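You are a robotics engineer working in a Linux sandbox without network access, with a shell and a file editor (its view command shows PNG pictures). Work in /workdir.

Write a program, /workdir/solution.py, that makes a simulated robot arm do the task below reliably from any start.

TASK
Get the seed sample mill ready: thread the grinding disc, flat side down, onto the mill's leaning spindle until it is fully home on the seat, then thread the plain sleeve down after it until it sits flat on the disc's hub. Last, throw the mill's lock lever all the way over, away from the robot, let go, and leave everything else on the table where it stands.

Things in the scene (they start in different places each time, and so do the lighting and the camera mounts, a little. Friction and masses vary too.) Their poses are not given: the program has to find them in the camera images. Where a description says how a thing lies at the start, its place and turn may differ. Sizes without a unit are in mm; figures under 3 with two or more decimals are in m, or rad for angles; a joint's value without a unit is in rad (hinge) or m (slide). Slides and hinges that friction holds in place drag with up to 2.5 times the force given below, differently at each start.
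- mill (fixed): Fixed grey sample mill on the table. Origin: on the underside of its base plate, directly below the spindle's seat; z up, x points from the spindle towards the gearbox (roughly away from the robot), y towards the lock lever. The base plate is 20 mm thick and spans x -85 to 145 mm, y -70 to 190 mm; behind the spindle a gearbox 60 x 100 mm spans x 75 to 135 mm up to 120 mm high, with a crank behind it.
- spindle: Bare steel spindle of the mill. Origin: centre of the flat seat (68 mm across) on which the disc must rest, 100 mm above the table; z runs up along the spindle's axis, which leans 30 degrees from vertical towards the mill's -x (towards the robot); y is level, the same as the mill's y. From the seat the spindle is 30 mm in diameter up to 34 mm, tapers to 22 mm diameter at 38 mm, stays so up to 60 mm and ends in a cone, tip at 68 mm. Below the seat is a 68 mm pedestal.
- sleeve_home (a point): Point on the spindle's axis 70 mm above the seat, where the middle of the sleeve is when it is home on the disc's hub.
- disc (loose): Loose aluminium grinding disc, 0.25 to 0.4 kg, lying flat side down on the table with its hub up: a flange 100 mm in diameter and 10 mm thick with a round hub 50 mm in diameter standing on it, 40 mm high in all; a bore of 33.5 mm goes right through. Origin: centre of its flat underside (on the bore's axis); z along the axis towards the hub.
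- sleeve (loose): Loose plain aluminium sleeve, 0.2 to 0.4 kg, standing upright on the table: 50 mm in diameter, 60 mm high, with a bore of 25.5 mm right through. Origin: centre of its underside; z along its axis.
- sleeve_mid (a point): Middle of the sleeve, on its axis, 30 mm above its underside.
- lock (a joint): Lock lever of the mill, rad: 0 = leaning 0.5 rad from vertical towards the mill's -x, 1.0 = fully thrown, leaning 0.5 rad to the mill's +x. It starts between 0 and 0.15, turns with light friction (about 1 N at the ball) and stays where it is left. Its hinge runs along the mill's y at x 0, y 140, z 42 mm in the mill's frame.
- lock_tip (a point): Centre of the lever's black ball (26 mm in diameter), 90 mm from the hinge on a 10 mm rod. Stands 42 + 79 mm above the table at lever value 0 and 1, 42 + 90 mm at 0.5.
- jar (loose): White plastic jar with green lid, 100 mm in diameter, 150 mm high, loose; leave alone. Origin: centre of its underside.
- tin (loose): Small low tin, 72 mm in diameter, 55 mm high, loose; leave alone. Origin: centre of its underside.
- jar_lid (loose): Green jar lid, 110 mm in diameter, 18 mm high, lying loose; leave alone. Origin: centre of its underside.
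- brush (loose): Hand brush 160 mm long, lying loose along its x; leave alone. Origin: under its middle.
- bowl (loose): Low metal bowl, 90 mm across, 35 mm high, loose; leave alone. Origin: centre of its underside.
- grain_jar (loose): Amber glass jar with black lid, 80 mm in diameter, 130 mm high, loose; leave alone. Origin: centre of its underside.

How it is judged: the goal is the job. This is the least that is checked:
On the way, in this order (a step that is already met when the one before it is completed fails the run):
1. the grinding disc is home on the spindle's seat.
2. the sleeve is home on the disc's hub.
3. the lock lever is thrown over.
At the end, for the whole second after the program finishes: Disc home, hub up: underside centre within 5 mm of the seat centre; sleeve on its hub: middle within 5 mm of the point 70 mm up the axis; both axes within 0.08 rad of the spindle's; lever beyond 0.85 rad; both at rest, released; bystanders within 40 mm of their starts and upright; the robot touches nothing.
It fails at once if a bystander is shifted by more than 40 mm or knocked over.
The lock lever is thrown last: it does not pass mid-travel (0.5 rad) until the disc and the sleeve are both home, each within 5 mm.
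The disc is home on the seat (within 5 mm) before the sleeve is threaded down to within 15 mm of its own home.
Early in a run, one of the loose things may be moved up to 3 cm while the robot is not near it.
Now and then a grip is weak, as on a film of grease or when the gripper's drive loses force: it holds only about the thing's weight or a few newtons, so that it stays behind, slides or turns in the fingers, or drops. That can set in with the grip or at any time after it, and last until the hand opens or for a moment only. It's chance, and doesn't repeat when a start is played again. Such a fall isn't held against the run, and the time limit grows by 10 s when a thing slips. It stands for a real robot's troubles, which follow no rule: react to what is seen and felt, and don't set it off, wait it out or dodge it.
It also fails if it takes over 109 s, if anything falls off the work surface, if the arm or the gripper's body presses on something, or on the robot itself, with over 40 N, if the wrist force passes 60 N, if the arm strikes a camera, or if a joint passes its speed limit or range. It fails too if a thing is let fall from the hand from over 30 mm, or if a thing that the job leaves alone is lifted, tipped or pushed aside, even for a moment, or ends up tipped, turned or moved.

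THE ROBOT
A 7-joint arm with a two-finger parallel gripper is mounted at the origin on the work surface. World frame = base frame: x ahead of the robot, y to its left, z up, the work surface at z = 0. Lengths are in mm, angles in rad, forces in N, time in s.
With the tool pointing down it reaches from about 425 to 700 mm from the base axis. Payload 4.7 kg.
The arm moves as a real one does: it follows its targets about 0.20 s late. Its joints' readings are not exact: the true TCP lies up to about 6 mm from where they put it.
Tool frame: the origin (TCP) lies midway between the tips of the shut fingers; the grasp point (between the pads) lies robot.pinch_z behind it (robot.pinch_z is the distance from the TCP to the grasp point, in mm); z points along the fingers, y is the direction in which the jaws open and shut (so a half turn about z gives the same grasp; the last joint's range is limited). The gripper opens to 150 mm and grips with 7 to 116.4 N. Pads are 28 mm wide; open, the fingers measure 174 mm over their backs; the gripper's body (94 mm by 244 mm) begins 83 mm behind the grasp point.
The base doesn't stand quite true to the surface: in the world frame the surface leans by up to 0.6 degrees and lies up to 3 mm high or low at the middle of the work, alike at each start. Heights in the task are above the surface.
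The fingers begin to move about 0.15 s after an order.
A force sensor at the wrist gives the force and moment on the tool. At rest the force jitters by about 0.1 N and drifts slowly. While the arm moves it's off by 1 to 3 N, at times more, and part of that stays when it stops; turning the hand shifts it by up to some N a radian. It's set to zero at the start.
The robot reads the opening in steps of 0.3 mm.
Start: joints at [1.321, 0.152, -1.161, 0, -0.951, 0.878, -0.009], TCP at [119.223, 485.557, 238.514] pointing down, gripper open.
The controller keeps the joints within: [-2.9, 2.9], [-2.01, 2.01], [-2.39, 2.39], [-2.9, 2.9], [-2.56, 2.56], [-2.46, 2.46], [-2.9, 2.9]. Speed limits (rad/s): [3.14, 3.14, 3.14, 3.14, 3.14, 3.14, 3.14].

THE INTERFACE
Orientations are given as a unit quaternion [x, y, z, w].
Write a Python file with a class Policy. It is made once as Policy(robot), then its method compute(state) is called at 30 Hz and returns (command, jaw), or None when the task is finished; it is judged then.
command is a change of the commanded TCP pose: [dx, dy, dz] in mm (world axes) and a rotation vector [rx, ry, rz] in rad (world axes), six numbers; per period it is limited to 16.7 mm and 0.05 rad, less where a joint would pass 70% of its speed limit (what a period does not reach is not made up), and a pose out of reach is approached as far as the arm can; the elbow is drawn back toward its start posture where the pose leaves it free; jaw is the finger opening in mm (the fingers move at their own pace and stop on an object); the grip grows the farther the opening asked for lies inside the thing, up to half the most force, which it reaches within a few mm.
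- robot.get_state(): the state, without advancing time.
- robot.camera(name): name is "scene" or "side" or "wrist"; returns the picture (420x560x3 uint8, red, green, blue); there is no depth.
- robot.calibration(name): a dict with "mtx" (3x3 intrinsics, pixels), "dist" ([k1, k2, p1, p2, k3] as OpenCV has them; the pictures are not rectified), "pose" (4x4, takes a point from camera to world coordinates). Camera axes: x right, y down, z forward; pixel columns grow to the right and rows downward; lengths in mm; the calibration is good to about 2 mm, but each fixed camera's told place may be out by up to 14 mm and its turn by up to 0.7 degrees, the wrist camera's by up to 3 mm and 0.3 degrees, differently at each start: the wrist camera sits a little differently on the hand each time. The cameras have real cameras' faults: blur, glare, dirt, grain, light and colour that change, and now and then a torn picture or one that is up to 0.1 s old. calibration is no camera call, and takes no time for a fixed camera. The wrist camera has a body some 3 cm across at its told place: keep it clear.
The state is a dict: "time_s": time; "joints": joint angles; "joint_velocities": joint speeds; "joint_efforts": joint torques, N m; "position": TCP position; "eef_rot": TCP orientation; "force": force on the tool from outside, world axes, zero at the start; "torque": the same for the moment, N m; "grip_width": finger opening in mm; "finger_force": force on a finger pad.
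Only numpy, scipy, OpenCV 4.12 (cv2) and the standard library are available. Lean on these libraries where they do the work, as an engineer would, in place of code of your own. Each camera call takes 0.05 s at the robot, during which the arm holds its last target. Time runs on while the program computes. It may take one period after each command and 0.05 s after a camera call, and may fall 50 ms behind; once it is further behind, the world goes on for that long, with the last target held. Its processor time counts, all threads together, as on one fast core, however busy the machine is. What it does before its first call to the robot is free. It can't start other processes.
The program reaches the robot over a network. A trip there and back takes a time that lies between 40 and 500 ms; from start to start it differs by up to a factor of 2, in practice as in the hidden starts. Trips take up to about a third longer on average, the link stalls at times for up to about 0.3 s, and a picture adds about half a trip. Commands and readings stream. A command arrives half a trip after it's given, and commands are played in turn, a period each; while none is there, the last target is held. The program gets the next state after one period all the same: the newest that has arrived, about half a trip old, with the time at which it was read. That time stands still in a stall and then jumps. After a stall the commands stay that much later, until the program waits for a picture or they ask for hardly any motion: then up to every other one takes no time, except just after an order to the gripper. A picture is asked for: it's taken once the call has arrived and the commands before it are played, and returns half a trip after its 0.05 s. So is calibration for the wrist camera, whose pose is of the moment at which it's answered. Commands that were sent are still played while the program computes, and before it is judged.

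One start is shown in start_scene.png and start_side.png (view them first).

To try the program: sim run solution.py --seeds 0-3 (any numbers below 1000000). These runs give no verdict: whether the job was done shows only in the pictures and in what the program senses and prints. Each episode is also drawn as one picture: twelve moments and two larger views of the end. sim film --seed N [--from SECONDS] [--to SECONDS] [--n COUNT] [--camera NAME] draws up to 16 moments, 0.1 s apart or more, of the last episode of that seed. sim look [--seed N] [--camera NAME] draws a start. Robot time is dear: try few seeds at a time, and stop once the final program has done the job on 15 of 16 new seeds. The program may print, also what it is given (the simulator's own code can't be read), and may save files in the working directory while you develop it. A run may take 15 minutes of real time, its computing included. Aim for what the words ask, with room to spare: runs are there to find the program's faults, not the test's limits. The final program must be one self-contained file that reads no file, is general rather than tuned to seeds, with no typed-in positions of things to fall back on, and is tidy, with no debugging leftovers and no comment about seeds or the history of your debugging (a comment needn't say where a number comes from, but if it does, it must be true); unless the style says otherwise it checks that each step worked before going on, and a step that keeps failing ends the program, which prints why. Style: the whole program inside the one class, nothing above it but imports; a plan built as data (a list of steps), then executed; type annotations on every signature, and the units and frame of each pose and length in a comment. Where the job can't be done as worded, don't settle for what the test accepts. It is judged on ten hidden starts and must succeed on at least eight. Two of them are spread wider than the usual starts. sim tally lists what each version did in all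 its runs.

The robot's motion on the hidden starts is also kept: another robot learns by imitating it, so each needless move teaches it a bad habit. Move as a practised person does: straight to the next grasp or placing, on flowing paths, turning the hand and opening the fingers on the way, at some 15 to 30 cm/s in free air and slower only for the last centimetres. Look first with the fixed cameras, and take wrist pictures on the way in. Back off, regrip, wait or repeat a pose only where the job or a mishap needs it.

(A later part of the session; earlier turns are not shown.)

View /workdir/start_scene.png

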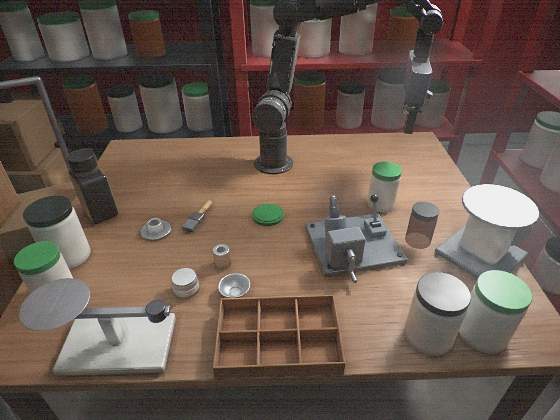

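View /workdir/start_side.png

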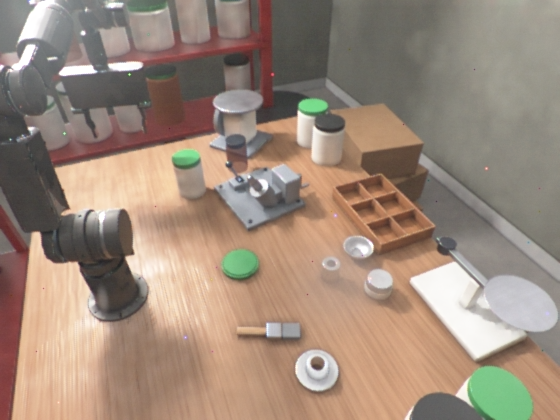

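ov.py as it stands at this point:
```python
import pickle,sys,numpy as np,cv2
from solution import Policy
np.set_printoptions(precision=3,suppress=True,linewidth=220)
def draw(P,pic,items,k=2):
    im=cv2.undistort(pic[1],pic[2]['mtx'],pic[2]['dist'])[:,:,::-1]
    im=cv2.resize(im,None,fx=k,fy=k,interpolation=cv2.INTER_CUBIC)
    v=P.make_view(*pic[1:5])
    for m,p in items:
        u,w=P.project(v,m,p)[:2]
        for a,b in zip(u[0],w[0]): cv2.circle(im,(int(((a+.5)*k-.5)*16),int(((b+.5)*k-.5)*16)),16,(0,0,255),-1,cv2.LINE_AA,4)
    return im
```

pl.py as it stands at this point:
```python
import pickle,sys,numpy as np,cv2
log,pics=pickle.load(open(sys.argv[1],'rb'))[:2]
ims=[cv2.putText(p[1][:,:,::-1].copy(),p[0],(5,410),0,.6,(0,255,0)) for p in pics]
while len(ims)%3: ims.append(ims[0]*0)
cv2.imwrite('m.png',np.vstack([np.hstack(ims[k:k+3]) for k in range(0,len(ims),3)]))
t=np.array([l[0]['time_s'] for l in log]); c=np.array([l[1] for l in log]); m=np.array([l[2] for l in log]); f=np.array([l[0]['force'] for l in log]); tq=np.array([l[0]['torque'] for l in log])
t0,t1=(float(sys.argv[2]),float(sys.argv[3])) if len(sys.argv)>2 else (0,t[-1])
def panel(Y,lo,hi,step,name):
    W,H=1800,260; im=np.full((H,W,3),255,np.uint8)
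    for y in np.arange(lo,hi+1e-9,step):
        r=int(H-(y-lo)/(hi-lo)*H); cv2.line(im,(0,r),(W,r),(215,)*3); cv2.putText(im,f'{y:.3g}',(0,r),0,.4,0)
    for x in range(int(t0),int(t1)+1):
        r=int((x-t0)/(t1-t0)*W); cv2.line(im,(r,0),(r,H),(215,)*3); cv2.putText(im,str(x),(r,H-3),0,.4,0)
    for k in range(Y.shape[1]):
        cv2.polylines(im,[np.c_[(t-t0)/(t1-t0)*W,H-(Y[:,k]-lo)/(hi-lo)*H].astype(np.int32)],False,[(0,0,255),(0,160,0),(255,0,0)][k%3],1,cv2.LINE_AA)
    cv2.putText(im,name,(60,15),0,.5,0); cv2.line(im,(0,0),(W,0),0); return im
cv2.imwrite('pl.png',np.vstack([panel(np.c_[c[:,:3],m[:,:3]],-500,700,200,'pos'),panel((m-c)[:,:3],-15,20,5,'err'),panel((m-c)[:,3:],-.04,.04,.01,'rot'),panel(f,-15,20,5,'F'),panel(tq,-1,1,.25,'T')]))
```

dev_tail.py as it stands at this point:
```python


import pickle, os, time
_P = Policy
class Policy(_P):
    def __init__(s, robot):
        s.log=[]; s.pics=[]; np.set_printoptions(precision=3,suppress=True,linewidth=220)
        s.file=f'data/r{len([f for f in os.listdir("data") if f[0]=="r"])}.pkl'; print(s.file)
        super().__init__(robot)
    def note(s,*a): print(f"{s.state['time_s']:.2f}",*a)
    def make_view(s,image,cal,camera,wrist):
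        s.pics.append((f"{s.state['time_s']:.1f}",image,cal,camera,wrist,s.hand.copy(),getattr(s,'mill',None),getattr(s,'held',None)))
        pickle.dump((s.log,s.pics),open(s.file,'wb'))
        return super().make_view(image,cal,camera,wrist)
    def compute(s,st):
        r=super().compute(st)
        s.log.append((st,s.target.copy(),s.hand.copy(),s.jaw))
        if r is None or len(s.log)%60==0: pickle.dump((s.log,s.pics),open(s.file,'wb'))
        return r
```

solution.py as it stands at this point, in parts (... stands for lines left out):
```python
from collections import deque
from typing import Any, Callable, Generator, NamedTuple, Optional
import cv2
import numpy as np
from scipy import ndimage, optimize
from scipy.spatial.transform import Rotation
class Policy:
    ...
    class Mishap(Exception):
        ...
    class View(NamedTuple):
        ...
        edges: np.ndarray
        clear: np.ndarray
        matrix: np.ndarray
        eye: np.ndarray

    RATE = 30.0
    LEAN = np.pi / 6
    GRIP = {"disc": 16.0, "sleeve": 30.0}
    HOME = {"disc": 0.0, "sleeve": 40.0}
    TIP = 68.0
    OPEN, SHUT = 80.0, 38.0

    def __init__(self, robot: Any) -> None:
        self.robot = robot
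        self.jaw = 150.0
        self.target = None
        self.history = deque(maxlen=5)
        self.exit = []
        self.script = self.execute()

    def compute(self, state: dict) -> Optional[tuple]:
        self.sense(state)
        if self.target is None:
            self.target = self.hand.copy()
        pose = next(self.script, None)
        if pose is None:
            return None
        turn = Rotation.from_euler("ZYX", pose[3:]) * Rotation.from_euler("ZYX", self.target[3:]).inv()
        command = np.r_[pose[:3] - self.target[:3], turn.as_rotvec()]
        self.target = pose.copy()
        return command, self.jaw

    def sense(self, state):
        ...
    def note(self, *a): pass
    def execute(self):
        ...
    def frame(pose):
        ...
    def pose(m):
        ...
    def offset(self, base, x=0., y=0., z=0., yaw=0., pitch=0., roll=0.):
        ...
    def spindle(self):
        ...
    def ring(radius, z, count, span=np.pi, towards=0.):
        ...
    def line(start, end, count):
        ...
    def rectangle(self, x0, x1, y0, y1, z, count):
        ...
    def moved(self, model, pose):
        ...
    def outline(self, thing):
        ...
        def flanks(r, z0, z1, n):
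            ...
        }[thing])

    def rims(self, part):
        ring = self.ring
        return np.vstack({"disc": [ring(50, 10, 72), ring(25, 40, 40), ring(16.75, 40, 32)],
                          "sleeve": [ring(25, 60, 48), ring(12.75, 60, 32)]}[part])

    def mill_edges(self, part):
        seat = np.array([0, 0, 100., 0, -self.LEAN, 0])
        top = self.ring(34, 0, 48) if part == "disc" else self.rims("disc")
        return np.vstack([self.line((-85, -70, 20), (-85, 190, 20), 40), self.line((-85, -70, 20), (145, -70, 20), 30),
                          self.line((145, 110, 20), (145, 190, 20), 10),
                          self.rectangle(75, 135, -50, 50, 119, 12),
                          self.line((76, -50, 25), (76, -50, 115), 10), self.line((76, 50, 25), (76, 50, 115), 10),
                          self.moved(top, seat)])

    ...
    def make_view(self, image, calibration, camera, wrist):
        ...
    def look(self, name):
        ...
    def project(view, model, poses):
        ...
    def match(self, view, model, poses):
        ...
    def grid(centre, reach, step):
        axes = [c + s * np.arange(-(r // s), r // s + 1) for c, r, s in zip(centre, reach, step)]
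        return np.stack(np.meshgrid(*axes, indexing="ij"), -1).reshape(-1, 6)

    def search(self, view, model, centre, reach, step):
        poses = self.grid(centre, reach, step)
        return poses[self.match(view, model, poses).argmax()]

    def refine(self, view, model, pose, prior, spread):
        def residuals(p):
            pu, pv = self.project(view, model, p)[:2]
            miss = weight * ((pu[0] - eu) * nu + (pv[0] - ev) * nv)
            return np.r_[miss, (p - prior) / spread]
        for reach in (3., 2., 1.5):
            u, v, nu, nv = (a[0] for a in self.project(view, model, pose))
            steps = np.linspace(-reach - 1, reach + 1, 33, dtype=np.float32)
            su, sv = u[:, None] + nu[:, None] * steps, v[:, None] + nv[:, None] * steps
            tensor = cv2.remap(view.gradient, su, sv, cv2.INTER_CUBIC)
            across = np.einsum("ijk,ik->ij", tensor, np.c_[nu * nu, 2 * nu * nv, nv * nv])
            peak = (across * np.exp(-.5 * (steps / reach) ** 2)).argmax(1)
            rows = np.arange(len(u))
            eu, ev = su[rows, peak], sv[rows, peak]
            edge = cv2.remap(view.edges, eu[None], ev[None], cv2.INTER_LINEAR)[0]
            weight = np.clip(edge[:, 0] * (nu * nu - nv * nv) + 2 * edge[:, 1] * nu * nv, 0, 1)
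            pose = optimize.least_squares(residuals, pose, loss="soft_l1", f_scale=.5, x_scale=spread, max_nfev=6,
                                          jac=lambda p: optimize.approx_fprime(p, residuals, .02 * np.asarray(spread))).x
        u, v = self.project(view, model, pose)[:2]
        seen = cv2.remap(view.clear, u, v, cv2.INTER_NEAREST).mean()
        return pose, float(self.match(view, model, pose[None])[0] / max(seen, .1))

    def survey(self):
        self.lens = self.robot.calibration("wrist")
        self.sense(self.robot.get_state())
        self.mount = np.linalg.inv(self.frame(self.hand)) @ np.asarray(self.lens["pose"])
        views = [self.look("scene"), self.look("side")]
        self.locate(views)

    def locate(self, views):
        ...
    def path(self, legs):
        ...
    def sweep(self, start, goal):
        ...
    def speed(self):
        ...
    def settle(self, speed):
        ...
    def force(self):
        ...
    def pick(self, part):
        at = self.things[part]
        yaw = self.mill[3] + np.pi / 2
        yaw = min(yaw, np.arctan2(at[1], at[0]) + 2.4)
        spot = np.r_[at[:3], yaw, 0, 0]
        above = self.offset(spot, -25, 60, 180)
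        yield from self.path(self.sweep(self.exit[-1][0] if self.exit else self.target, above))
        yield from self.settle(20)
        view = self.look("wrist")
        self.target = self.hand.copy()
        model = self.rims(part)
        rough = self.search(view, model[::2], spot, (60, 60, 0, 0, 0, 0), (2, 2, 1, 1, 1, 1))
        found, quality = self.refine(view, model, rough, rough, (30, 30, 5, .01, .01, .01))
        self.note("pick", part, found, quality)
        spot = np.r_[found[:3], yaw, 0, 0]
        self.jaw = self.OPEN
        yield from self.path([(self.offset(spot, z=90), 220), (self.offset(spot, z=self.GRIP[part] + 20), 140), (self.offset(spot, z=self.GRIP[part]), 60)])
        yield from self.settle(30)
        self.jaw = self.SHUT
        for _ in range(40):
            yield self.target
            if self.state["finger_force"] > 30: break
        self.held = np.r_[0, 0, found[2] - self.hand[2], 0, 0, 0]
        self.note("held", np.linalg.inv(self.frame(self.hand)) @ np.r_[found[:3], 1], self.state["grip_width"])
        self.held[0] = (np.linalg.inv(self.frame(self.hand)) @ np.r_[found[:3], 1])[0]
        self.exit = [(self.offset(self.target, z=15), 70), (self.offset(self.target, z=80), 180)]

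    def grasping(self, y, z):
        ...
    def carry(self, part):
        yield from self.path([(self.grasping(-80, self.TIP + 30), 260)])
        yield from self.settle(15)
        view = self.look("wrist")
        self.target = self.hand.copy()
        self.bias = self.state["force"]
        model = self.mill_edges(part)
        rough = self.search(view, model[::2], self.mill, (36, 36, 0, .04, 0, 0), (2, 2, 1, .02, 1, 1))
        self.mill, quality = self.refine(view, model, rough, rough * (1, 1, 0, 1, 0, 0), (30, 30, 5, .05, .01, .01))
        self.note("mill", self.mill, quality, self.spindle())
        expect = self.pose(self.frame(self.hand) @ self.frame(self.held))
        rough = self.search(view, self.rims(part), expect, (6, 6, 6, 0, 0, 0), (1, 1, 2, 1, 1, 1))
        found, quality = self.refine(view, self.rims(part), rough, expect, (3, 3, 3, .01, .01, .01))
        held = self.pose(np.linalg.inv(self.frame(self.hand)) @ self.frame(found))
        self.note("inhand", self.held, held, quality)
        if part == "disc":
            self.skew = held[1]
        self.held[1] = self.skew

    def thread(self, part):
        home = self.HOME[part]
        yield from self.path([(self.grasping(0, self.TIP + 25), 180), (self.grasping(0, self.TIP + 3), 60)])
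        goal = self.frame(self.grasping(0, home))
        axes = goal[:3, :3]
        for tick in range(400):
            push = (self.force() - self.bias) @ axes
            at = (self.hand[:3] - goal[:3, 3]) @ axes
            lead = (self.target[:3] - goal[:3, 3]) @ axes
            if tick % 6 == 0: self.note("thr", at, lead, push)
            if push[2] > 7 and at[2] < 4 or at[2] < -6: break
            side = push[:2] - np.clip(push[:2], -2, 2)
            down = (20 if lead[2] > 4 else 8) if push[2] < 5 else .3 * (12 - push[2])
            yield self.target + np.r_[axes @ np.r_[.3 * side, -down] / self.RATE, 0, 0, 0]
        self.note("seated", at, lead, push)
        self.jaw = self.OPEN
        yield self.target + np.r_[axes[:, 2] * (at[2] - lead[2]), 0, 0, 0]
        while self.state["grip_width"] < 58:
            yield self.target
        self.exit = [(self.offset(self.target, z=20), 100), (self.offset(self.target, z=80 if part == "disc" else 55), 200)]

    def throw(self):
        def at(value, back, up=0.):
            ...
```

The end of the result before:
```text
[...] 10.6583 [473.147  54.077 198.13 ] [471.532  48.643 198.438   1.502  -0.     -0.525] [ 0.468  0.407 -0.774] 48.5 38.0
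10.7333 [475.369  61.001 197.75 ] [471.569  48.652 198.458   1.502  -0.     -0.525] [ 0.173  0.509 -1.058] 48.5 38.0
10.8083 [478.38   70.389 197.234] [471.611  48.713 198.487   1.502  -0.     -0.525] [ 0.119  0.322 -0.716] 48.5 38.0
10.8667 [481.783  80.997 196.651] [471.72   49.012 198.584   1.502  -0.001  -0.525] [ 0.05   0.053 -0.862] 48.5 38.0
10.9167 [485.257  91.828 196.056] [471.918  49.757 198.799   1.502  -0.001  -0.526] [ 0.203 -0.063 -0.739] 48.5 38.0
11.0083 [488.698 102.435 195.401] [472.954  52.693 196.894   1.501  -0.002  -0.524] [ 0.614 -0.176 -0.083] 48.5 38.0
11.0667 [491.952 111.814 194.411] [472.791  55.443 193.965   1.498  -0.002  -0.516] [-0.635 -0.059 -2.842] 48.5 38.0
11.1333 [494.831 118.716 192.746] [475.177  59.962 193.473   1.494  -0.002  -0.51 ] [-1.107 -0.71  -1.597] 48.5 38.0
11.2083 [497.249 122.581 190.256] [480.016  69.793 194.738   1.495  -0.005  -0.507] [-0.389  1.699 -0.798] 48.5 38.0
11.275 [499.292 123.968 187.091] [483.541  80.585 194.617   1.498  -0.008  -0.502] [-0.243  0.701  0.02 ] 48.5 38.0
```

```bash
cd /workdir; python3 - <<'E'
import re
s=open('solution.py').read()
def rep(a,b):
    global s
    assert a in s,a
    s=s.replace(a,b)
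rep('''            self.target = self.hand.copy()
        pose = next''','''            pass
        pose = next''')
rep("self.target = None","self.target = np.array([119.223, 485.557, 238.514, 1.330, 0, 0])")
s=s.replace("        self.target = self.hand.copy()\n","        self.note('err', self.hand - self.target)\n")
rep('"disc": 16.0, "sleeve": 30.0','"disc": 19.0, "sleeve": 32.0')
a=s.index("    def mill_edges"); b=s.index("    # vision")
s=s[:a]+'''    def spindle_edges(self, part):
        shaft = [self.ring(11, 60, 20)]
        if part == "disc":
            return np.vstack(shaft + [self.ring(34, 0, 56), self.ring(15, 34, 24)])
        return np.vstack(shaft + [self.rims("disc")])

    def mill_edges(self, part):
        line = self.line
        seat = np.array([0, 0, 100., 0, -self.LEAN, 0])
        edges = [line((-85, -65, 0), (-85, 130, 0), 20), line((-84.5, -65, 19.5), (-84.5, 130, 19.5), 20),
                 line((-80, -69.5, 19.5), (140, -69.5, 19.5), 30), line((144.5, 70, 19.5), (144.5, 140, 19.5), 10),
                 line((134, -45, 118.5), (134, 45, 118.5), 20), self.moved(self.spindle_edges(part), seat)]
        for y in (-50, 50):
            edges += [line((80, y, 117), (130, y, 117), 10), line((78, y, 60), (78, y, 115), 6)]
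        return np.vstack(edges)

'''+s[b:]
a=s.index("    def refine"); b=s.index("    def survey")
s=s[:a]+'''    def refine(self, view, model, pose, prior, spread):
        spread = np.asarray(spread, float)
        rows = np.arange(len(model))
        for reach in (3., 2., 2., 1.5, 1.5):
            nudged = pose + np.vstack([np.zeros(6), np.diag([.2, .2, .2, .002, .002, .002])])
            u, v, nu, nv = self.project(view, model, nudged)
            nu, nv = nu[0], nv[0]
            slope = ((u[1:] - u[0]) * nu + (v[1:] - v[0]) * nv).T / np.diag(nudged[1:] - pose)
            steps = np.linspace(-reach - 1, reach + 1, 41, dtype=np.float32)
            su, sv = u[0, :, None] + nu[:, None] * steps, v[0, :, None] + nv[:, None] * steps
            tensor = cv2.remap(view.gradient, su, sv, cv2.INTER_CUBIC)
            across = np.einsum("ijk,ik->ij", tensor, np.c_[nu * nu, 2 * nu * nv, nv * nv])
            peak = (across * np.exp(-.5 * (steps / reach) ** 2)).argmax(1)
            edge = cv2.remap(view.edges, su[rows, peak][None], sv[rows, peak][None], cv2.INTER_LINEAR)[0]
            weight = np.clip(edge[:, 0] * (nu * nu - nv * nv) + 2 * edge[:, 1] * nu * nv, 0, 1)
            weight /= 2 * np.hypot(1, 2 * steps[peak] / reach)
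            system = np.vstack([slope * weight[:, None], np.diag(1 / spread)])
            pose = pose + np.linalg.lstsq(system, np.r_[steps[peak] * weight, (prior - pose) / spread])[0]
        u, v = self.project(view, model, pose)[:2]
        seen = cv2.remap(view.clear, u, v, cv2.INTER_NEAREST).mean()
        return pose, float(self.match(view, model, pose[None])[0] / max(seen, .1))

'''+s[b:]
rep("(30, 30, 5, .01, .01, .01))","(30, 30, 1, .001, .002, .002))")
rep("(30, 30, 5, .05, .01, .01))","(30, 30, 5, .05, .002, .002))")
rep("(3, 3, 3, .01, .01, .01))","(3, 3, 3, .001, .003, .003))")
rep("if push[2] > 7 and at[2] < 4 or at[2] < -6: break","if push[2] > 4 and at[2] < 5 or at[2] < -7: break")
rep("(20 if lead[2] > 4 else 8)","(45 if lead[2] > 36 else 16 if lead[2] > 4 else 6)")
rep('''        for _ in range(40):
            yield self.target
            if self.state["finger_force"] > 30: break
''','''        for _ in range(11):
            yield self.target
''')
rep("yield from self.settle(30)","yield from [self.target] * 3")
rep('''        self.held = np.r_[0, 0, found[2] - self.hand[2], 0, 0, 0]''','''        self.held = np.r_[0, 0, -self.GRIP[part], 0, 0, 0]''')
rep("z=15), 70)","z=20), 50)")
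open('solution.py','w').write(s)
E
cat > dev_tail.py <<'E'


import pickle, os, time
_P = Policy
class Policy(_P):
    def __init__(s, robot):
        np.set_printoptions(precision=3,suppress=True,linewidth=220)
        name=f'data/r{time.time_ns()//1000%10**10}.pkl'; print(name); s.file=open(name,'wb')
        super().__init__(robot)
    def note(s,*a): print(f"{s.state['time_s']:.2f}",*a)
    def make_view(s,image,cal,camera,wrist):
        pickle.dump(('pic',(f"{s.state['time_s']:.1f}",image,cal,camera,wrist,s.hand.copy(),getattr(s,'mill',None),getattr(s,'held',None))),s.file)
        return super().make_view(image,cal,camera,wrist)
    def compute(s,st):
        r=super().compute(st)
        pickle.dump(('log',(st,s.target.copy(),s.hand.copy(),s.jaw)),s.file); s.file.flush()
        return r
E
cat >> ov.py <<'E'
def rd(f):
    o={'log':[],'pic':[]}
    with open(f if '/' in f else f'data/{f}.pkl','rb') as h:
        while True:
            try: k,v=pickle.load(h)
            except Exception: break
            o[k].append(v)
    return o['log'],o['pic']
E
sed -i "s/^log,pics=.*/from ov import rd; log,pics=rd(sys.argv[1])/" pl.py; mv data/r0.pkl data/old0.pkl
cat solution.py dev_tail.py > dev.py; sim run dev.py --seeds 0
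```

```text
seed 0: ran (57.1 s, 0.7 s of it while the program computed)
  peaks (forces smoothed over 0.04 s; joint_speed as a share of its limit): {'wrist_N': 50.03, 'joint_speed': 0.39}
  printed:
    data/r1764794846.pkl
    0.10 bowl [ 688 -128    0    0    0    0] 1.4432102
    0.10 tin [ 684 -300    0    0    0    0] 1.0233773
    0.10 disc [ 436 -132    0    0    0    0] 0.92736995
    0.10 sleeve [ 596 -244    0    0    0    0] 0.9358491
    0.10 mill [array([528.  , 136.  ,   0.  ,  -0.05,   0.  ,   0.  ]), array([540.  , 122.  ,   0.  ,  -0.08,   0.  ,   0.  ])]
    5.27 err [-0.78   1.165  0.078  0.001 -0.002  0.003]
    5.27 pick disc [ 458.904 -118.796   -0.662    1.506   -0.       0.   ] 0.5771034359931946
    7.47 held [  0.115  -0.1   -19.364   1.   ] 79.13199999999999
    10.25 err [-0.374 -0.21  -0.054 -0.     0.     0.001]
    10.25 mill [547.592 124.759  -5.722  -0.06    0.001  -0.   ] 0.5714826583862305 [547.676 124.76   94.278  -0.06   -0.523  -0.   ]
    10.25 inhand [  0.115   0.    -19.      0.      0.      0.   ] [  1.002  -0.54  -19.807   0.      0.      0.   ] 0.462959885597229
    11.48 thr [-2.497  3.246 81.763] [-0.  0. 71.] [ 0.795 -0.026 -0.721]
    11.68 thr [ 0.848  0.797 74.992] [-0.  0. 62.] [-0.097 -0.338  0.097]
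    11.88 thr [ 1.714 -2.186 70.552] [-0.  0. 53.] [-0.212  0.168  0.165]
    12.09 thr [ 1.554 -3.609 62.281] [-0.  0. 44.] [ 0.341 -0.795 -0.277]
    12.28 thr [ 0.418 -1.097 52.645] [-0.  0. 35.] [ 0.376  0.006 -0.24 ]
    12.49 thr [-0.142 -0.395 42.754] [-0.   0.  31.8] [ 0.254 -0.035 -0.056]
    12.69 thr [-0.098 -0.26  35.628] [-0.   0.  28.6] [-0.253 -0.164 -0.296]
    12.88 thr [ 0.05  -0.284 31.988] [-0.   0.  25.4] [-0.11  -0.476  0.026]
    13.10 thr [ 0.165 -0.263 28.482] [-0.   0.  22.2] [-0.313 -0.967 -0.166]
    13.30 thr [-0.157 -0.104 25.195] [-0.  0. 19.] [-0.213 -0.479 -0.244]
    13.49 thr [ 0.01  -0.119 22.136] [-0.   0.  15.8] [-0.054 -0.746  0.153]
    13.70 thr [ 0.142 -0.125 18.82 ] [-0.  -0.  12.6] [-0.371 -1.102 -0.214]
    13.90 thr [-0.126 -0.002 15.563] [-0.  -0.   9.4] [-0.385 -0.678  0.206]
    14.09 thr [-0.032 -0.006 12.504] [-0.  -0.   6.2] [-0.026 -0.689  0.154]
    14.29 thr [-0.017  0.025  9.3  ] [-0.    -0.     3.333] [ 0.003 -0.818 -0.157]
    14.48 thr [-0.015  0.051  6.226] [-0.    -0.     2.133] [-0.29  -0.634 -0.159]
    14.68 thr [ 0.129 -0.026  5.502] [-0.     0.028  1.75 ] [-1.528  4.855 23.27 ]
    14.89 thr [ 0.196 -0.176  5.381] [-0.017  0.269  2.834] [-2.916  7.905 38.931]
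    15.06 thr [ 0.193 -0.177  5.378] [-0.091  0.634  4.547] [-3.383  8.296 41.154]
    15.29 thr [ 0.199 -0.163  5.371] [-0.169  1.008  6.297] [-3.288  8.263 41.285]
    15.46 thr [ 0.2   -0.183  5.438] [-0.237  1.372  7.966] [-2.736  7.281 35.334]
    15.68 thr [ 0.333 -0.518  5.562] [-0.247  1.527  8.731] [-0.209  1.487 14.459]
    15.90 thr [-0.245  0.227  5.757] [-0.247  1.527  8.058] [ 0.473 -0.578  1.837]
    16.10 thr [-0.588  0.358  7.388] [-0.247  1.527  4.858] [-0.362 -1.637 -0.497]
    16.30 thr [-0.519  0.328  7.625] [-0.247  1.527  2.991] [-0.565 -1.396 -0.208]
    16.48 thr [-0.697  0.406  6.843] [-0.247  1.515  1.791] [-0.222 -2.561  0.133]
    16.69 thr [-0.497  0.444  5.509] [-0.247  1.443  0.784] [-1.87  -1.581 15.421]
    16.88 thr [-0.483  0.44   5.441] [-0.293  1.443  1.312] [-3.579  0.25  27.103]
    17.09 thr [-0.489  0.452  5.385] [-0.471  1.443  2.557] [-5.621  1.853 37.512]
    17.27 thr [-0.499  0.447  5.385] [-0.689  1.443  4.087] [-5.527  1.926 37.446]
    17.49 thr [-0.494  0.441  5.388] [-0.904  1.443  5.609] [-5.663  1.999 37.389]
    17.68 thr [-0.492  0.442  5.441] [-1.108  1.444  7.022] [-4.688  0.917 28.576]
    17.89 thr [-0.493  0.408  5.548] [-1.235  1.444  7.725] [-3.163 -0.347 16.583]
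    18.08 thr [-0.499  0.38   5.621] [-1.251  1.444  7.607] [-0.946 -1.76   3.133]
    18.29 thr [-0.892  0.314  6.754] [-1.251  1.436  4.407] [ 0.454 -2.133 -0.673]
    18.48 thr [-0.63   0.394  7.163] [-1.251  1.38   2.874] [ 0.217 -3.239 -0.442]
    18.70 thr [-0.752  0.432  6.759] [-1.251  1.275  1.674] [ 0.894 -5.277  0.876]
    18.90 thr [-0.765  0.403  5.501] [-1.251  1.092  0.643] [ 1.527 -2.816 14.291]
    19.10 thr [-0.778  0.411  5.402] [-1.251  1.083  1.196] [ 0.23   0.444 30.419]
    19.30 thr [-0.788  0.418  5.35 ] [-1.251  1.086  2.629] [-0.533  2.444 41.062]
    19.50 thr [-0.791  0.417  5.347] [-1.251  1.117  4.377] [-0.579  2.477 41.182]
    19.70 thr [-0.762  0.414  5.362] [-1.251  1.14   6.124] [-1.109  2.184 40.804]
    19.89 thr [-0.749  0.416  5.43 ] [-1.251  1.142  7.716] [-0.878  0.05  29.918]
    20.08 thr [-0.734  0.413  5.518] [-1.251  1.142  8.46 ] [ 0.034 -1.831 15.731]
    20.30 thr [-0.82   0.4    5.692] [-1.251  1.074  7.853] [ 1.412 -5.047  2.078]
    20.49 thr [-0.995  0.379  6.326] [-1.251  0.84   4.653] [ 1.889 -6.111 -1.603]
    20.69 thr [-0.995  0.371  6.327] [-1.251  0.579  2.786] [ 1.863 -6.461 -1.215]
    20.89 thr [-0.808  0.423  5.687] [-1.25   0.309  1.586] [ 1.276 -7.214  2.558]
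    21.08 thr [-0.729  0.437  5.463] [-1.25   0.112  1.165] [ 1.052 -2.67  20.895]
    21.28 thr [-0.745  0.44   5.374] [-1.25   0.105  2.127] [-0.131  0.292 36.196]
    21.47 thr [-0.758  0.446  5.355] [-1.25   0.105  3.712] [-0.364  1.036 39.34 ]
    21.69 thr [-0.744  0.439  5.365] [-1.25   0.105  5.356] [-0.266  0.971 39.383]
    21.90 thr [-0.738  0.45   5.382] [-1.25   0.105  6.998] [-0.306  0.752 39.245]
    22.08 thr [-0.746  0.424  5.464] [-1.25   0.105  8.214] [ 1.295 -0.949 24.787]
    22.15 thr [-0.709  0.433  5.506] [-1.25   0.09   8.673] [ 0.997 -2.403 17.176]
    22.49 thr [-0.848  0.413  5.738] [-1.243 -0.04   7.228] [ 2.397 -6.718  1.838]
    22.68 thr [-0.952  0.41   5.876] [-1.224 -0.336  4.028] [ 2.115 -7.033 -1.063]
    22.88 thr [-0.95   0.409  5.879] [-1.214 -0.637  2.495] [ 2.197 -7.011 -0.982]
    23.08 thr [-0.801  0.44   5.532] [-1.209 -0.925  1.433] [ 2.027 -6.098  9.294]
    23.29 thr [-0.805  0.454  5.386] [-1.208 -1.046  1.896] [ 0.729 -1.545 31.753]
    23.48 thr [-0.827  0.444  5.337] [-1.208 -1.046  3.466] [-0.209  1.457 42.68 ]
    23.70 thr [-0.826  0.43   5.344] [-1.208 -1.046  5.298] [-0.251  1.874 42.146]
    23.89 thr [-0.842  0.431  5.358] [-1.208 -1.046  7.083] [-0.16   2.115 41.322]
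    24.06 thr [-0.806  0.433  5.434] [-1.208 -1.045  8.559] [ 0.212 -0.591 29.544]
    24.28 thr [-0.799  0.41   5.559] [-1.208 -1.045  9.545] [ 0.266 -0.865 28.209]
    24.49 thr [-0.818  0.41   5.61 ] [-1.208 -1.171  9.579] [ 2.191 -4.993  7.44 ]
    24.70 thr [-0.955  0.383  5.78 ] [-1.19  -1.399  8.286] [ 2.6   -6.466  1.172]
    24.83 seated [-1.043  0.376  5.92 ] [-1.176 -1.535  6.686] [ 2.329 -6.709 -1.073]
    28.76 err [ 1.112  2.463  0.123  0.004 -0.    -0.   ]
    28.76 pick sleeve [ 606.305 -244.279   -0.305    1.511   -0.       0.   ] 0.7543340921401978
    30.79 held [  0.009   0.017 -32.745   1.   ] 79.945
    34.39 err [-0.353 -0.08  -0.14  -0.     0.     0.001]
    34.39 mill [547.448 124.701  -6.339  -0.061   0.001   0.   ] 0.6192867755889893 [547.503 124.687  93.661  -0.061  -0.523   0.   ]
    34.39 inhand [  0.009   0.    -32.      0.      0.      0.   ] [  1.902  -0.926 -32.804   0.      0.      0.   ] 0.2714974880218506
    35.67 thr [-2.68   3.336 41.378] [-0.  0. 31.] [ 0.832 -0.473 -0.01 ]
    35.89 thr [ 1.14   0.138 34.856] [-0.  -0.  27.8] [ 0.742 -0.322 -0.153]
    36.09 thr [ 1.486 -1.913 32.288] [-0.  -0.  24.6] [ 0.322 -0.15   0.066]
    36.29 thr [ 0.877 -3.074 29.844] [-0.  -0.  21.4] [-0.664  0.087  1.412]
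    36.49 thr [-0.706 -1.531 24.993] [-0.  -0.  18.2] [-0.248  0.027 -0.097]
    36.67 thr [-0.835 -1.21  21.915] [-0. -0. 15.] [-0.596 -0.715  0.06 ]
    36.88 thr [-1.179 -0.768 18.194] [-0.  -0.  11.8] [-0.419 -0.856  0.275]
    37.09 thr [-1.19  -0.733 14.83 ] [-0.  -0.   8.6] [-0.619 -1.145 -0.021]
    37.27 thr [-1.186 -0.69  11.881] [-0.  -0.   5.4] [-0.686 -1.235  0.273]
    37.48 thr [-1.002 -0.668  8.872] [-0.  -0.   3.2] [-1.048 -1.3    2.721]
    37.67 thr [-0.845 -0.681  8.676] [-0.049  0.013  3.157] [-5.574  3.254 27.705]
    37.88 thr [-0.781 -0.718  8.573] [-0.378  0.207  4.729] [-9.464  6.778 47.182]
    38.10 thr [-0.773 -0.71   8.571] [-0.833  0.515  6.912] [-9.647  7.275 48.776]
    38.29 thr [-0.58  -0.925  8.597] [-1.298  0.828  9.114] [-9.665  7.195 48.68 ]
    38.49 thr [-0.305 -1.19   8.72 ] [-1.627  0.954 10.674] [-5.525  2.199 26.431]
    38.70 thr [-0.365 -1.154  8.814] [-1.769  0.956 11.239] [-2.282 -1.003 11.961]
    38.90 thr [-0.63  -0.998  8.929] [-1.772  0.946 10.518] [-0.638 -2.268  2.972]
    39.09 thr [-1.708 -0.533  9.751] [-1.772  0.942  7.318] [-0.056 -1.587 -0.319]
    39.30 thr [-1.929 -0.425  9.858] [-1.772  0.941  4.118] [ 0.107 -2.429  0.295]
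    39.48 thr [-2.089 -0.36   9.304] [-1.772  0.856  2.585] [ 0.504 -4.177  1.31 ]
    39.67 thr [-1.649 -0.387  8.677] [-1.777  0.789  2.306] [-3.262 -0.906 25.409]
    39.88 thr [-1.598 -0.415  8.596] [-1.931  0.789  3.465] [-6.159  1.299 38.501]
    40.09 thr [-1.609 -0.412  8.589] [-2.199  0.789  5.162] [-6.497  1.97  40.804]
    40.30 thr [-1.602 -0.407  8.583] [-2.472  0.789  6.894] [-6.55   1.952 40.948]
    40.50 thr [-1.608 -0.421  8.641] [-2.747  0.789  8.605] [-5.941  1.156 36.509]
    40.66 thr [-1.629 -0.407  8.704] [-2.947  0.789  9.733] [-4.358 -0.111 24.33 ]
    40.88 thr [-1.62  -0.413  8.789] [-3.041  0.789 10.177] [-1.761 -1.245 12.942]
    41.09 thr [-1.743 -0.393  8.897] [-3.041  0.785  9.989] [-0.593 -2.837  3.772]
    41.30 thr [-2.199 -0.362  9.217] [-3.041  0.715  6.789] [ 0.729 -4.349 -0.588]
    41.47 thr [-2.216 -0.356  9.335] [-3.041  0.546  3.589] [ 1.115 -5.09  -1.033]
    41.70 thr [-2.32  -0.373  9.181] [-3.041  0.357  2.389] [ 1.429 -4.763 -0.134]
    41.87 thr [-1.667 -0.362  8.701] [-3.044  0.191  1.932] [-1.707 -3.764 19.582]
    42.09 thr [-1.607 -0.361  8.596] [-3.133  0.16   2.855] [-5.04  -0.813 35.631]
    42.28 thr [-1.602 -0.387  8.596] [-3.358  0.16   4.436] [-5.872 -0.251 39.467]
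    42.50 thr [-1.602 -0.38   8.591] [-3.595  0.16   6.085] [-5.999 -0.209 39.422]
    42.70 thr [-1.601 -0.376  8.613] [-3.835  0.16   7.729] [-5.837 -0.283 39.23 ]
    42.89 thr [-1.627 -0.368  8.691] [-4.032  0.16   9.007] [-4.114 -1.922 26.274]
    43.10 thr [-1.653 -0.381  8.777] [-4.118  0.134  9.579] [-2.21  -3.023 14.851]
    43.30 thr [-1.713 -0.348  8.845] [-4.12   0.038  9.53 ] [-0.399 -4.539  6.069]
    43.50 thr [-1.827 -0.319  8.89 ] [-4.12  -0.136  7.271] [ 0.389 -5.163  3.176]
    43.70 thr [-1.809 -0.333  8.894] [-4.12  -0.323  4.071] [ 0.228 -5.038  3.406]
    43.88 thr [-1.863 -0.343  8.902] [-4.12  -0.506  2.538] [ 0.564 -4.76   4.056]
    44.10 thr [-1.621 -0.363  8.682] [-4.12  -0.661  1.827] [-2.232 -3.358 21.425]
    44.29 thr [-1.599 -0.364  8.603] [-4.223 -0.679  2.809] [-5.012 -0.752 35.093]
    44.50 thr [-1.589 -0.397  8.578] [-4.438 -0.679  4.415] [-5.696  0.737 41.775]
    44.67 thr [-1.592 -0.378  8.569] [-4.656 -0.679  6.197] [-5.644  0.672 41.626]
    44.89 thr [-1.589 -0.378  8.587] [-4.878 -0.679  7.978] [-5.725  0.628 41.715]
    45.08 thr [-1.612 -0.392  8.678] [-5.063 -0.679  9.451] [-4.232 -0.927 28.849]
    45.28 thr [-1.642 -0.375  8.767] [-5.155 -0.691 10.152] [-2.174 -3.371 15.136]
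    45.50 thr [-1.77  -0.331  8.871] [-5.157 -0.807 10.097] [-0.133 -5.069  5.085]
    45.66 thr [-1.95  -0.329  8.964] [-5.157 -1.007  7.361] [ 0.123 -5.439  2.838]
    45.90 thr [-2.105 -0.312  9.035] [-5.157 -1.246  4.161] [ 1.035 -6.419  0.575]
    46.09 thr [-2.161 -0.347  9.047] [-5.157 -1.501  2.628] [ 1.535 -5.832  2.108]
    46.28 thr [-1.735 -0.369  8.671] [-5.139 -1.672  2.251] [ 1.755 -2.117 23.34 ]
    46.49 thr [-1.738 -0.419  8.554] [-5.139 -1.673  3.322] [ 0.406  1.64  41.157]
    46.70 thr [-1.73  -0.418  8.532] [-5.139 -1.639  5.262] [-0.288  2.789 46.032]
    46.88 thr [-1.722 -0.424  8.534] [-5.139 -1.595  7.296] [-0.313  2.815 45.88 ]
    47.10 thr [-1.737 -0.409  8.563] [-5.139 -1.546  9.329] [-0.097  2.756 45.779]
    47.29 thr [-1.753 -0.399  8.667] [-5.139 -1.538 10.896] [ 2.285 -0.348 27.862]
    47.47 thr [-1.893 -0.381  8.785] [-5.08  -1.545 11.508] [ 3.683 -2.963 14.675]
    47.70 thr [-2.261 -0.363  9.022] [-4.985 -1.67  11.428] [ 3.031 -5.219  5.374]
    47.90 thr [-2.323 -0.362  9.078] [-4.929 -1.868  8.695] [ 2.785 -5.443  3.114]
    48.08 thr [-2.318 -0.37   9.075] [-4.882 -2.071  5.495] [ 2.809 -5.411  3.137]
    48.30 thr [-2.216 -0.362  8.97 ] [-4.831 -2.271  3.295] [ 2.76  -4.991  6.197]
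    48.48 thr [-1.772 -0.376  8.65 ] [-4.743 -2.417  3.347] [ 3.529 -2.569 25.923]
    48.70 thr [-1.744 -0.4    8.561] [-4.706 -2.425  4.61 ] [ 1.098  0.694 41.418]
    48.88 thr [-1.735 -0.422  8.569] [-4.706 -2.425  6.406] [ 0.801  1.621 41.643]
    49.02 seated [-1.747 -0.433  8.574] [-4.706 -2.425  7.286] [ 0.876  1.905 40.71 ]
    52.58 lev -33.1032434121188 -1.482790529808046
    52.71 lev -21.12741225094179 -0.6827633808594008
    52.86 lev -11.777799369092293 -0.1510951606583596
    52.98 lev -8.576916476627387 -0.8761551334705753
    53.09 lev -7.060530798785283 -1.3732001122460051
    53.26 lev -5.422236733201327 -1.871085047916672
    53.40 lev -3.553746345013186 -2.0317161001221966
    53.53 lev -2.0714500990603217 -2.2319948288012115
    53.66 lev -1.505751261927117 -3.4938552823232123
    53.80 lev -1.4055156168085319 -6.463703150774671
    53.89 lev -1.3721841855327574 -7.9267017838031
seed 0 drawn, picture: /workdir/pics/film_21_0.png
1 run
```

```bash
cd /workdir; python3 pl.py r1764794846; python3 -c "
from ov import *
P=Policy(None);log,pics=rd('r1764794846')
a=draw(P,pics[3],[(P.mill_edges('disc'),np.array([547.592,124.759,-5.722,-0.06,0.001,0])),(P.rims('disc'),P.offset(pics[3][5],1.002,-0.54,-19.807))],3)[:1000,300:1300]
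b=draw(P,pics[5],[(P.mill_edges('sleeve'),np.array([547.448,124.701,-6.339,-0.061,0.001,0.])),(P.rims('sleeve'),P.offset(pics[5][5],1.902,-0.926,-32.804))],3)[:1000,300:1300]
cv2.imwrite('m2.png',np.hstack([a,b]))"
```

View /workdir/m2.png

View /workdir/pics/film_21_0.png

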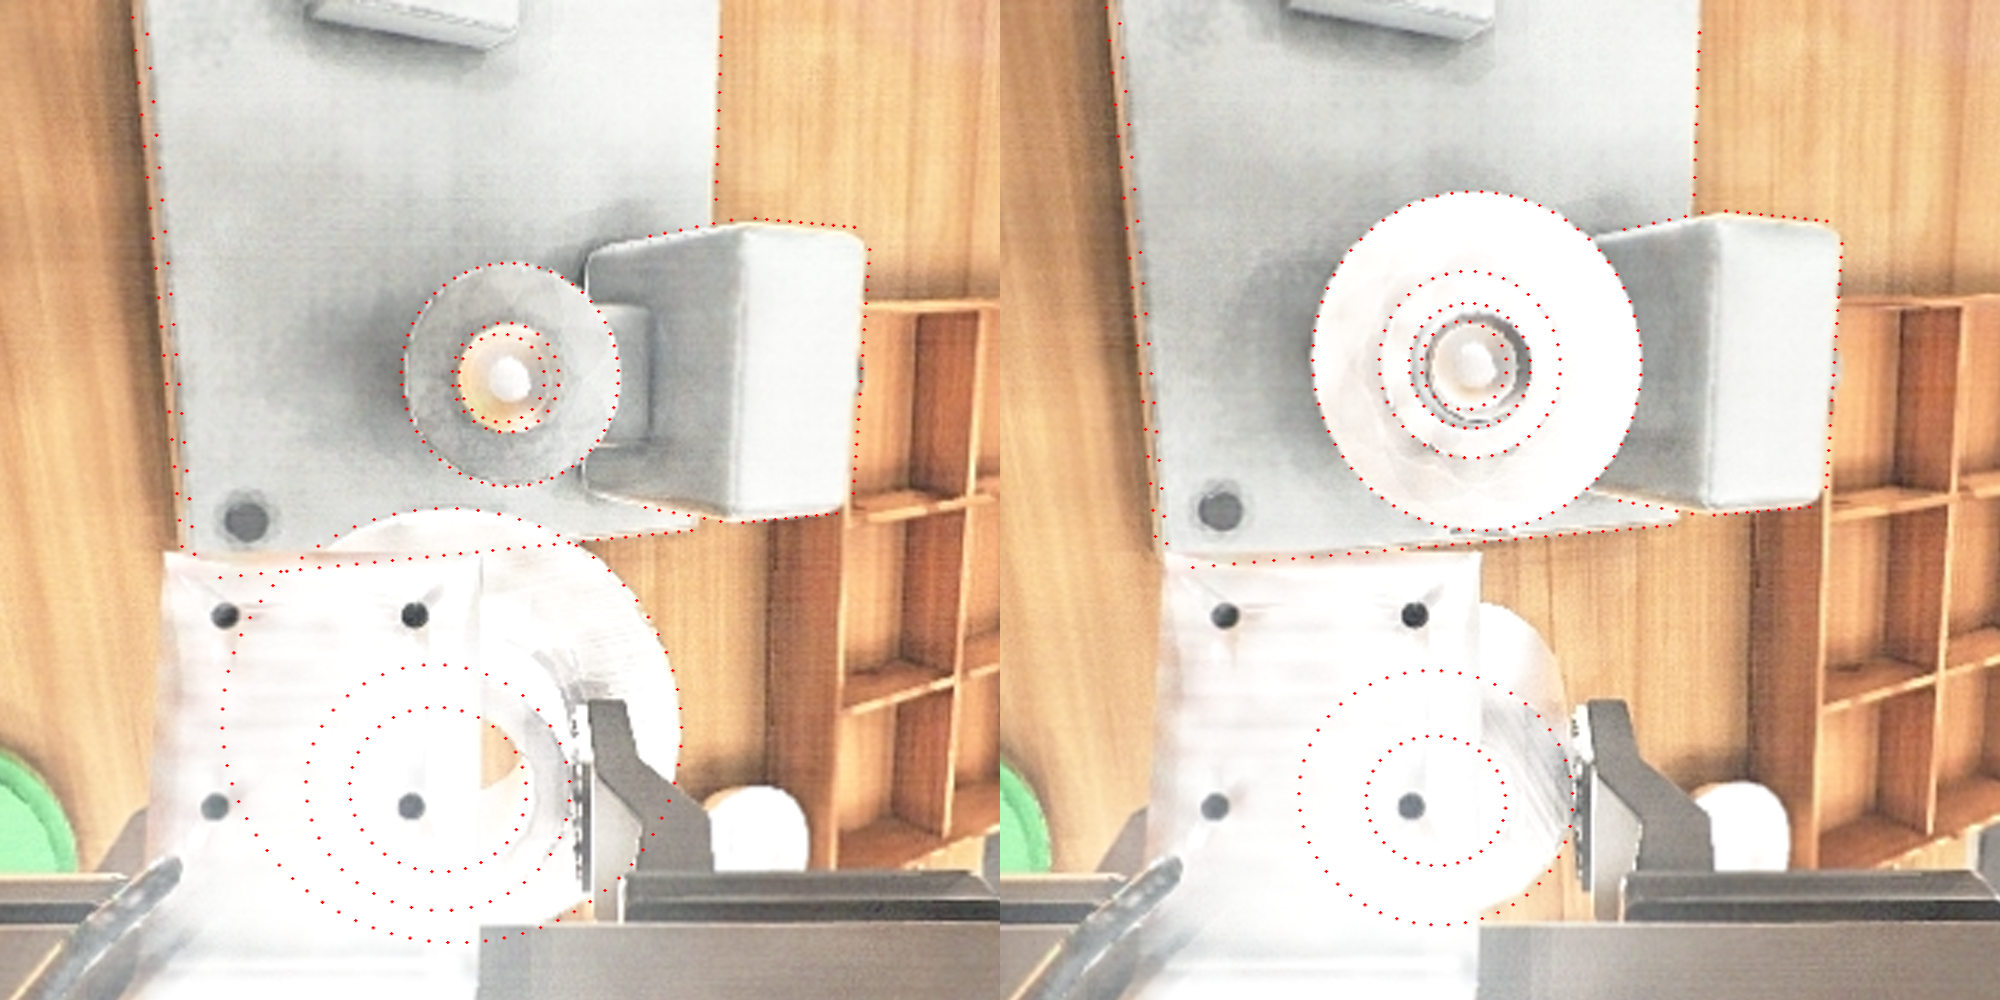

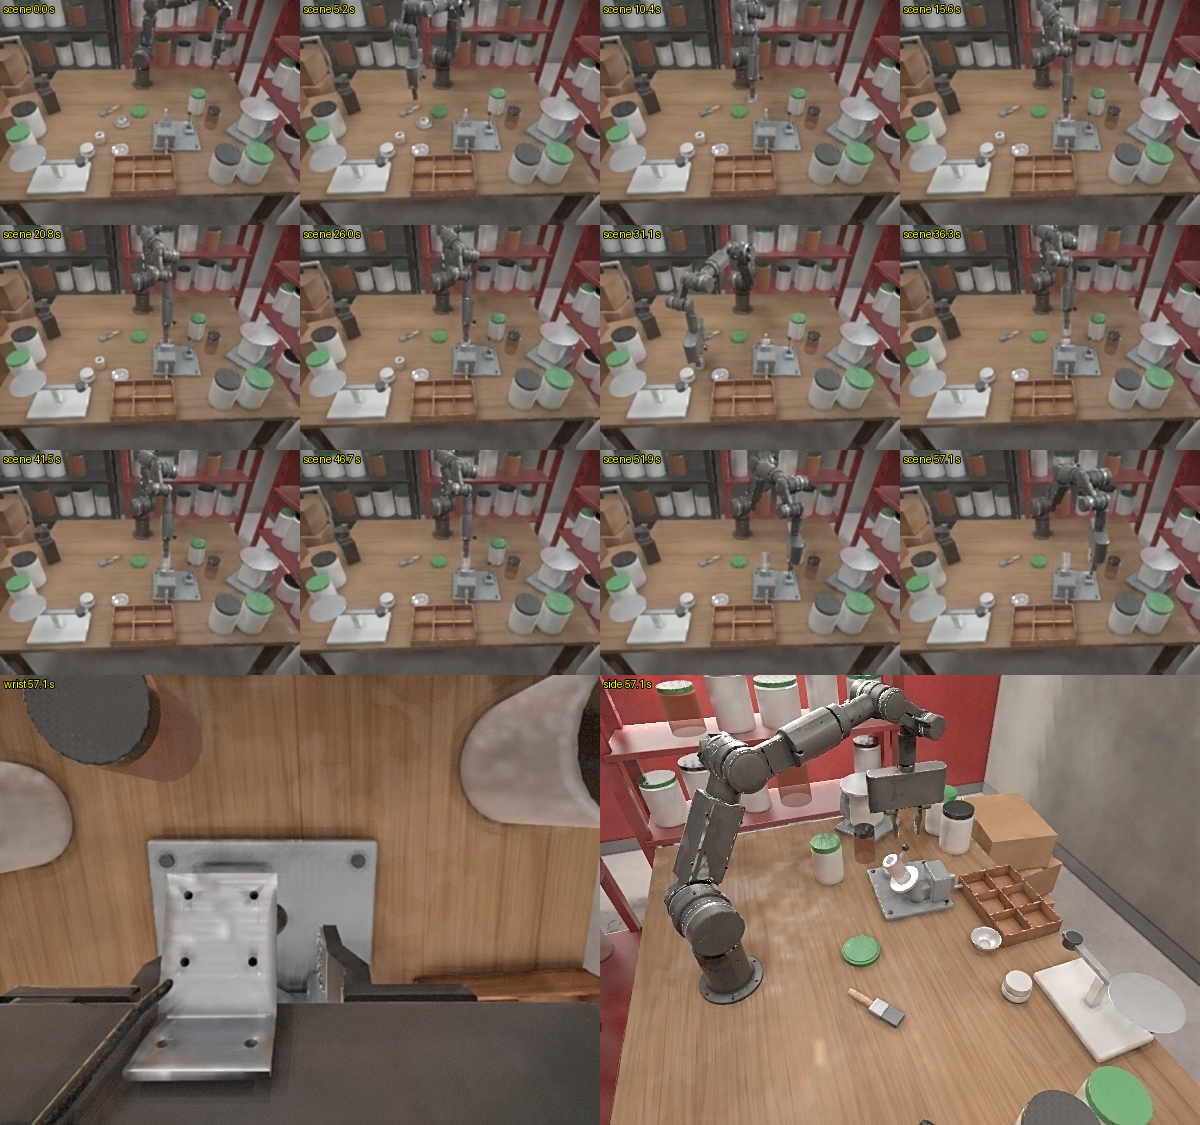

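```bash
cd /workdir; cat > exp_tail.py <<'E'

_Q=Policy
class Policy(_Q):
    def execute(s):
        s.survey()
        yield from s.pick('disc'); yield from s.carry('disc')
        yield from s.path([(s.grasping(0, 95), 150), (s.grasping(0, 40), 45),(s.grasping(0, 14), 25)])
        yield from s.settle(3)
        w=s.state['grip_width']; 
        for d in (5,3,2,1.5,1,.7,.4,.2,0):
            s.jaw=w-d
            yield from [s.target]*18
            s.note(d,s.state['grip_width'],s.state['finger_force'],s.force())
        s.jaw=w-.5
        axes=s.frame(s.target)[:3,:3]; g=s.grasping(0,0)
        for i in range(100):
            if i%2==0: s.note((s.hand-g)[:3]@axes,(s.target-g)[:3]@axes,(s.state['force']-s.bias)@axes,s.state['finger_force'],s.state['grip_width'])
            if (s.force()-s.bias)@axes[:,2]>4: break
            yield s.target-np.r_[axes[:,2]*.2,0,0,0]
        for i in range(20):
            if i%2==0: s.note((s.hand-g)[:3]@axes,(s.target-g)[:3]@axes,(s.state['force']-s.bias)@axes,s.state['finger_force'],s.state['grip_width'])
            yield s.target
E
cat solution.py dev_tail.py exp_tail.py > dev.py; sim run dev.py --seeds 1
```

```text
seed 1: ran (23.81 s, 0.7 s of it while the program computed)
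  peaks (forces smoothed over 0.04 s; joint_speed as a share of its limit): {'wrist_N': 33.55, 'joint_speed': 0.21}
  printed:
    data/r1890121301.pkl
    0.07 bowl [ 668 -184    0    0    0    0] 1.478657
    0.07 tin [ 652 -292    0    0    0    0] 1.0955236
    0.07 disc [ 400 -328    0    0    0    0] 1.0911074
    0.07 sleeve [ 552 -256    0    0    0    0] 1.19363
    0.07 mill [array([508.  ,  62.  ,   0.  ,   0.24,   0.  ,   0.  ]), array([486.  ,  48.  ,   0.  ,   0.22,   0.  ,   0.  ])]
    6.08 err [-0.536  1.343 -0.505  0.    -0.003  0.001]
    6.08 pick disc [ 376.076 -339.431   -0.5      1.713    0.       0.   ] 0.5842634439468384
    8.09 held [  0.074   0.199 -19.363   1.   ] 77.50599999999999
    11.29 err [-0.208 -0.452 -0.057 -0.     0.001  0.001]
    11.29 mill [485.097  64.719  -6.805   0.223   0.      0.   ] 0.5476769208908081 [485.146  64.708  93.195   0.223  -0.523   0.   ]
    11.29 inhand [  0.074   0.    -19.      0.      0.      0.   ] [  1.991   1.867 -20.907   0.      0.      0.   ] 0.5130916833877563
    15.62 5 49.321999999999996 58.19713305718324 [-2.423 -6.234 -1.101]
    16.22 3 49.321999999999996 58.19710287687485 [-2.718 -6.322 -1.392]
    16.82 2 49.321999999999996 58.197531739788246 [-3.002 -6.629 -1.489]
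    17.43 1.5 49.321999999999996 58.198760272607615 [-2.883 -6.529 -0.982]
    18.00 1 49.321999999999996 47.48100674893067 [-2.926 -6.111 -0.712]
    18.62 0.7 49.592999999999996 39.45727635708863 [-2.861 -5.918 -0.741]
    19.23 0.4 49.592999999999996 31.78690742510298 [-2.759 -5.882 -0.69 ]
    19.81 0.2 49.86399999999999 26.920686692860727 [-2.731 -5.733 -0.53 ]
    20.42 0 49.86399999999999 22.303036903811062 [-2.477 -5.38  -0.649]
    20.42 [-1.386  0.537 12.381] [ 0.  0. 14.] [-5.031  3.962  1.505] 22.303036903811062 49.86399999999999
    20.48 [-1.386  0.532 12.372] [ 0.   0.  13.6] [-5.071  4.155  1.544] 22.30081489899476 49.86399999999999
    20.55 [-1.392  0.533 12.374] [ 0.   0.  13.2] [-5.117  4.185  1.542] 22.301169731306345 49.86399999999999
    20.62 [-1.384  0.522 12.374] [-0.   0.  12.8] [-5.165  4.235  1.705] 22.300486767969687 49.86399999999999
    20.68 [-1.389  0.519 12.359] [-0.   0.  12.4] [-5.046  4.015  1.709] 22.30500343596077 49.86399999999999
    20.75 [-1.351  0.536 12.295] [-0.  0. 12.] [-5.947  4.483  1.642] 28.527817554077046 49.592999999999996
    20.82 [-1.36   0.555 12.208] [-0.   0.  11.6] [-6.249  4.556  1.897] 34.01900910393124 49.592999999999996
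    20.88 [-1.346  0.555 12.129] [-0.   0.  11.2] [-6.557  4.864  1.855] 34.28647206183996 49.592999999999996
    20.95 [-1.351  0.566 12.019] [-0.   0.  10.8] [-6.811  5.054  1.827] 34.31910080670605 49.592999999999996
    21.00 [-1.332  0.551 11.943] [-0.   0.  10.4] [-6.663  5.006  1.975] 34.32492669221574 49.592999999999996
    21.09 [-1.391  0.555 11.537] [-0.  0. 10.] [-5.902  4.425  1.52 ] 34.29345798430404 49.592999999999996
    21.14 [-1.386  0.565 11.291] [-0.   0.   9.6] [-6.027  4.439  1.596] 34.293398446025094 49.592999999999996
    21.22 [-1.376  0.568 10.9  ] [-0.   0.   9.2] [-6.068  4.011  1.646] 34.288090980408015 49.592999999999996
    21.28 [-1.364  0.586 10.535] [-0.   0.   8.8] [-6.058  3.796  1.401] 34.28088204649612 49.592999999999996
    21.36 [-1.356  0.601 10.139] [-0.   0.   8.4] [-5.971  3.756  1.357] 34.27508938066239 49.592999999999996
    21.43 [-1.336  0.63   9.779] [-0.  0.  8.] [-6.103  3.342  1.606] 34.268605849256346 49.592999999999996
    21.48 [-1.338  0.662  9.455] [-0.   0.   7.6] [-5.926  3.423  1.403] 34.26373555808823 49.592999999999996
    21.54 [-1.321  0.691  9.141] [-0.   0.   7.2] [-5.996  3.189  1.486] 34.258444145916656 49.592999999999996
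    21.62 [-1.347  0.728  8.785] [-0.   0.   6.8] [-6.576  3.647  3.768] 34.314434927400725 49.592999999999996
    21.68 [-1.388  0.706  8.683] [-0.   0.   6.4] [-6.573  4.029  7.735] 34.36539483605884 49.592999999999996
    21.68 [-1.388  0.706  8.683] [-0.   0.   6.4] [-6.573  4.029  7.735] 34.36539483605884 49.592999999999996
    21.74 [-1.386  0.716  8.642] [-0.   0.   6.4] [-6.516  5.457 12.604] 34.409952432124555 49.592999999999996
    21.82 [-1.38   0.722  8.6  ] [-0.   0.   6.4] [-6.451  6.075 18.135] 34.4712941400212 49.592999999999996
    21.88 [-1.379  0.715  8.567] [-0.   0.   6.4] [-6.326  7.335 22.942] 34.52784103952581 49.592999999999996
    21.95 [-1.373  0.714  8.536] [-0.   0.   6.4] [-6.379  8.246 27.02 ] 34.57202191788383 49.592999999999996
    22.02 [-1.378  0.715  8.518] [-0.   0.   6.4] [-6.285  8.899 29.946] 34.597093700867845 49.592999999999996
    22.08 [-1.372  0.717  8.507] [-0.   0.   6.4] [-6.151  9.127 30.777] 34.606735299530555 49.592999999999996
    22.15 [-1.377  0.719  8.497] [-0.   0.   6.4] [-6.222  9.283 31.627] 34.61475275509656 49.592999999999996
    22.19 [-1.379  0.731  8.496] [-0.   0.   6.4] [-6.199  9.212 31.613] 34.616504558453016 49.592999999999996
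    22.27 [-1.369  0.704  8.505] [-0.   0.   6.4] [-6.405  9.239 31.853] 34.61877660885875 49.592999999999996
seed 1 drawn, picture: /workdir/pics/film_22_1.png
1 run
```

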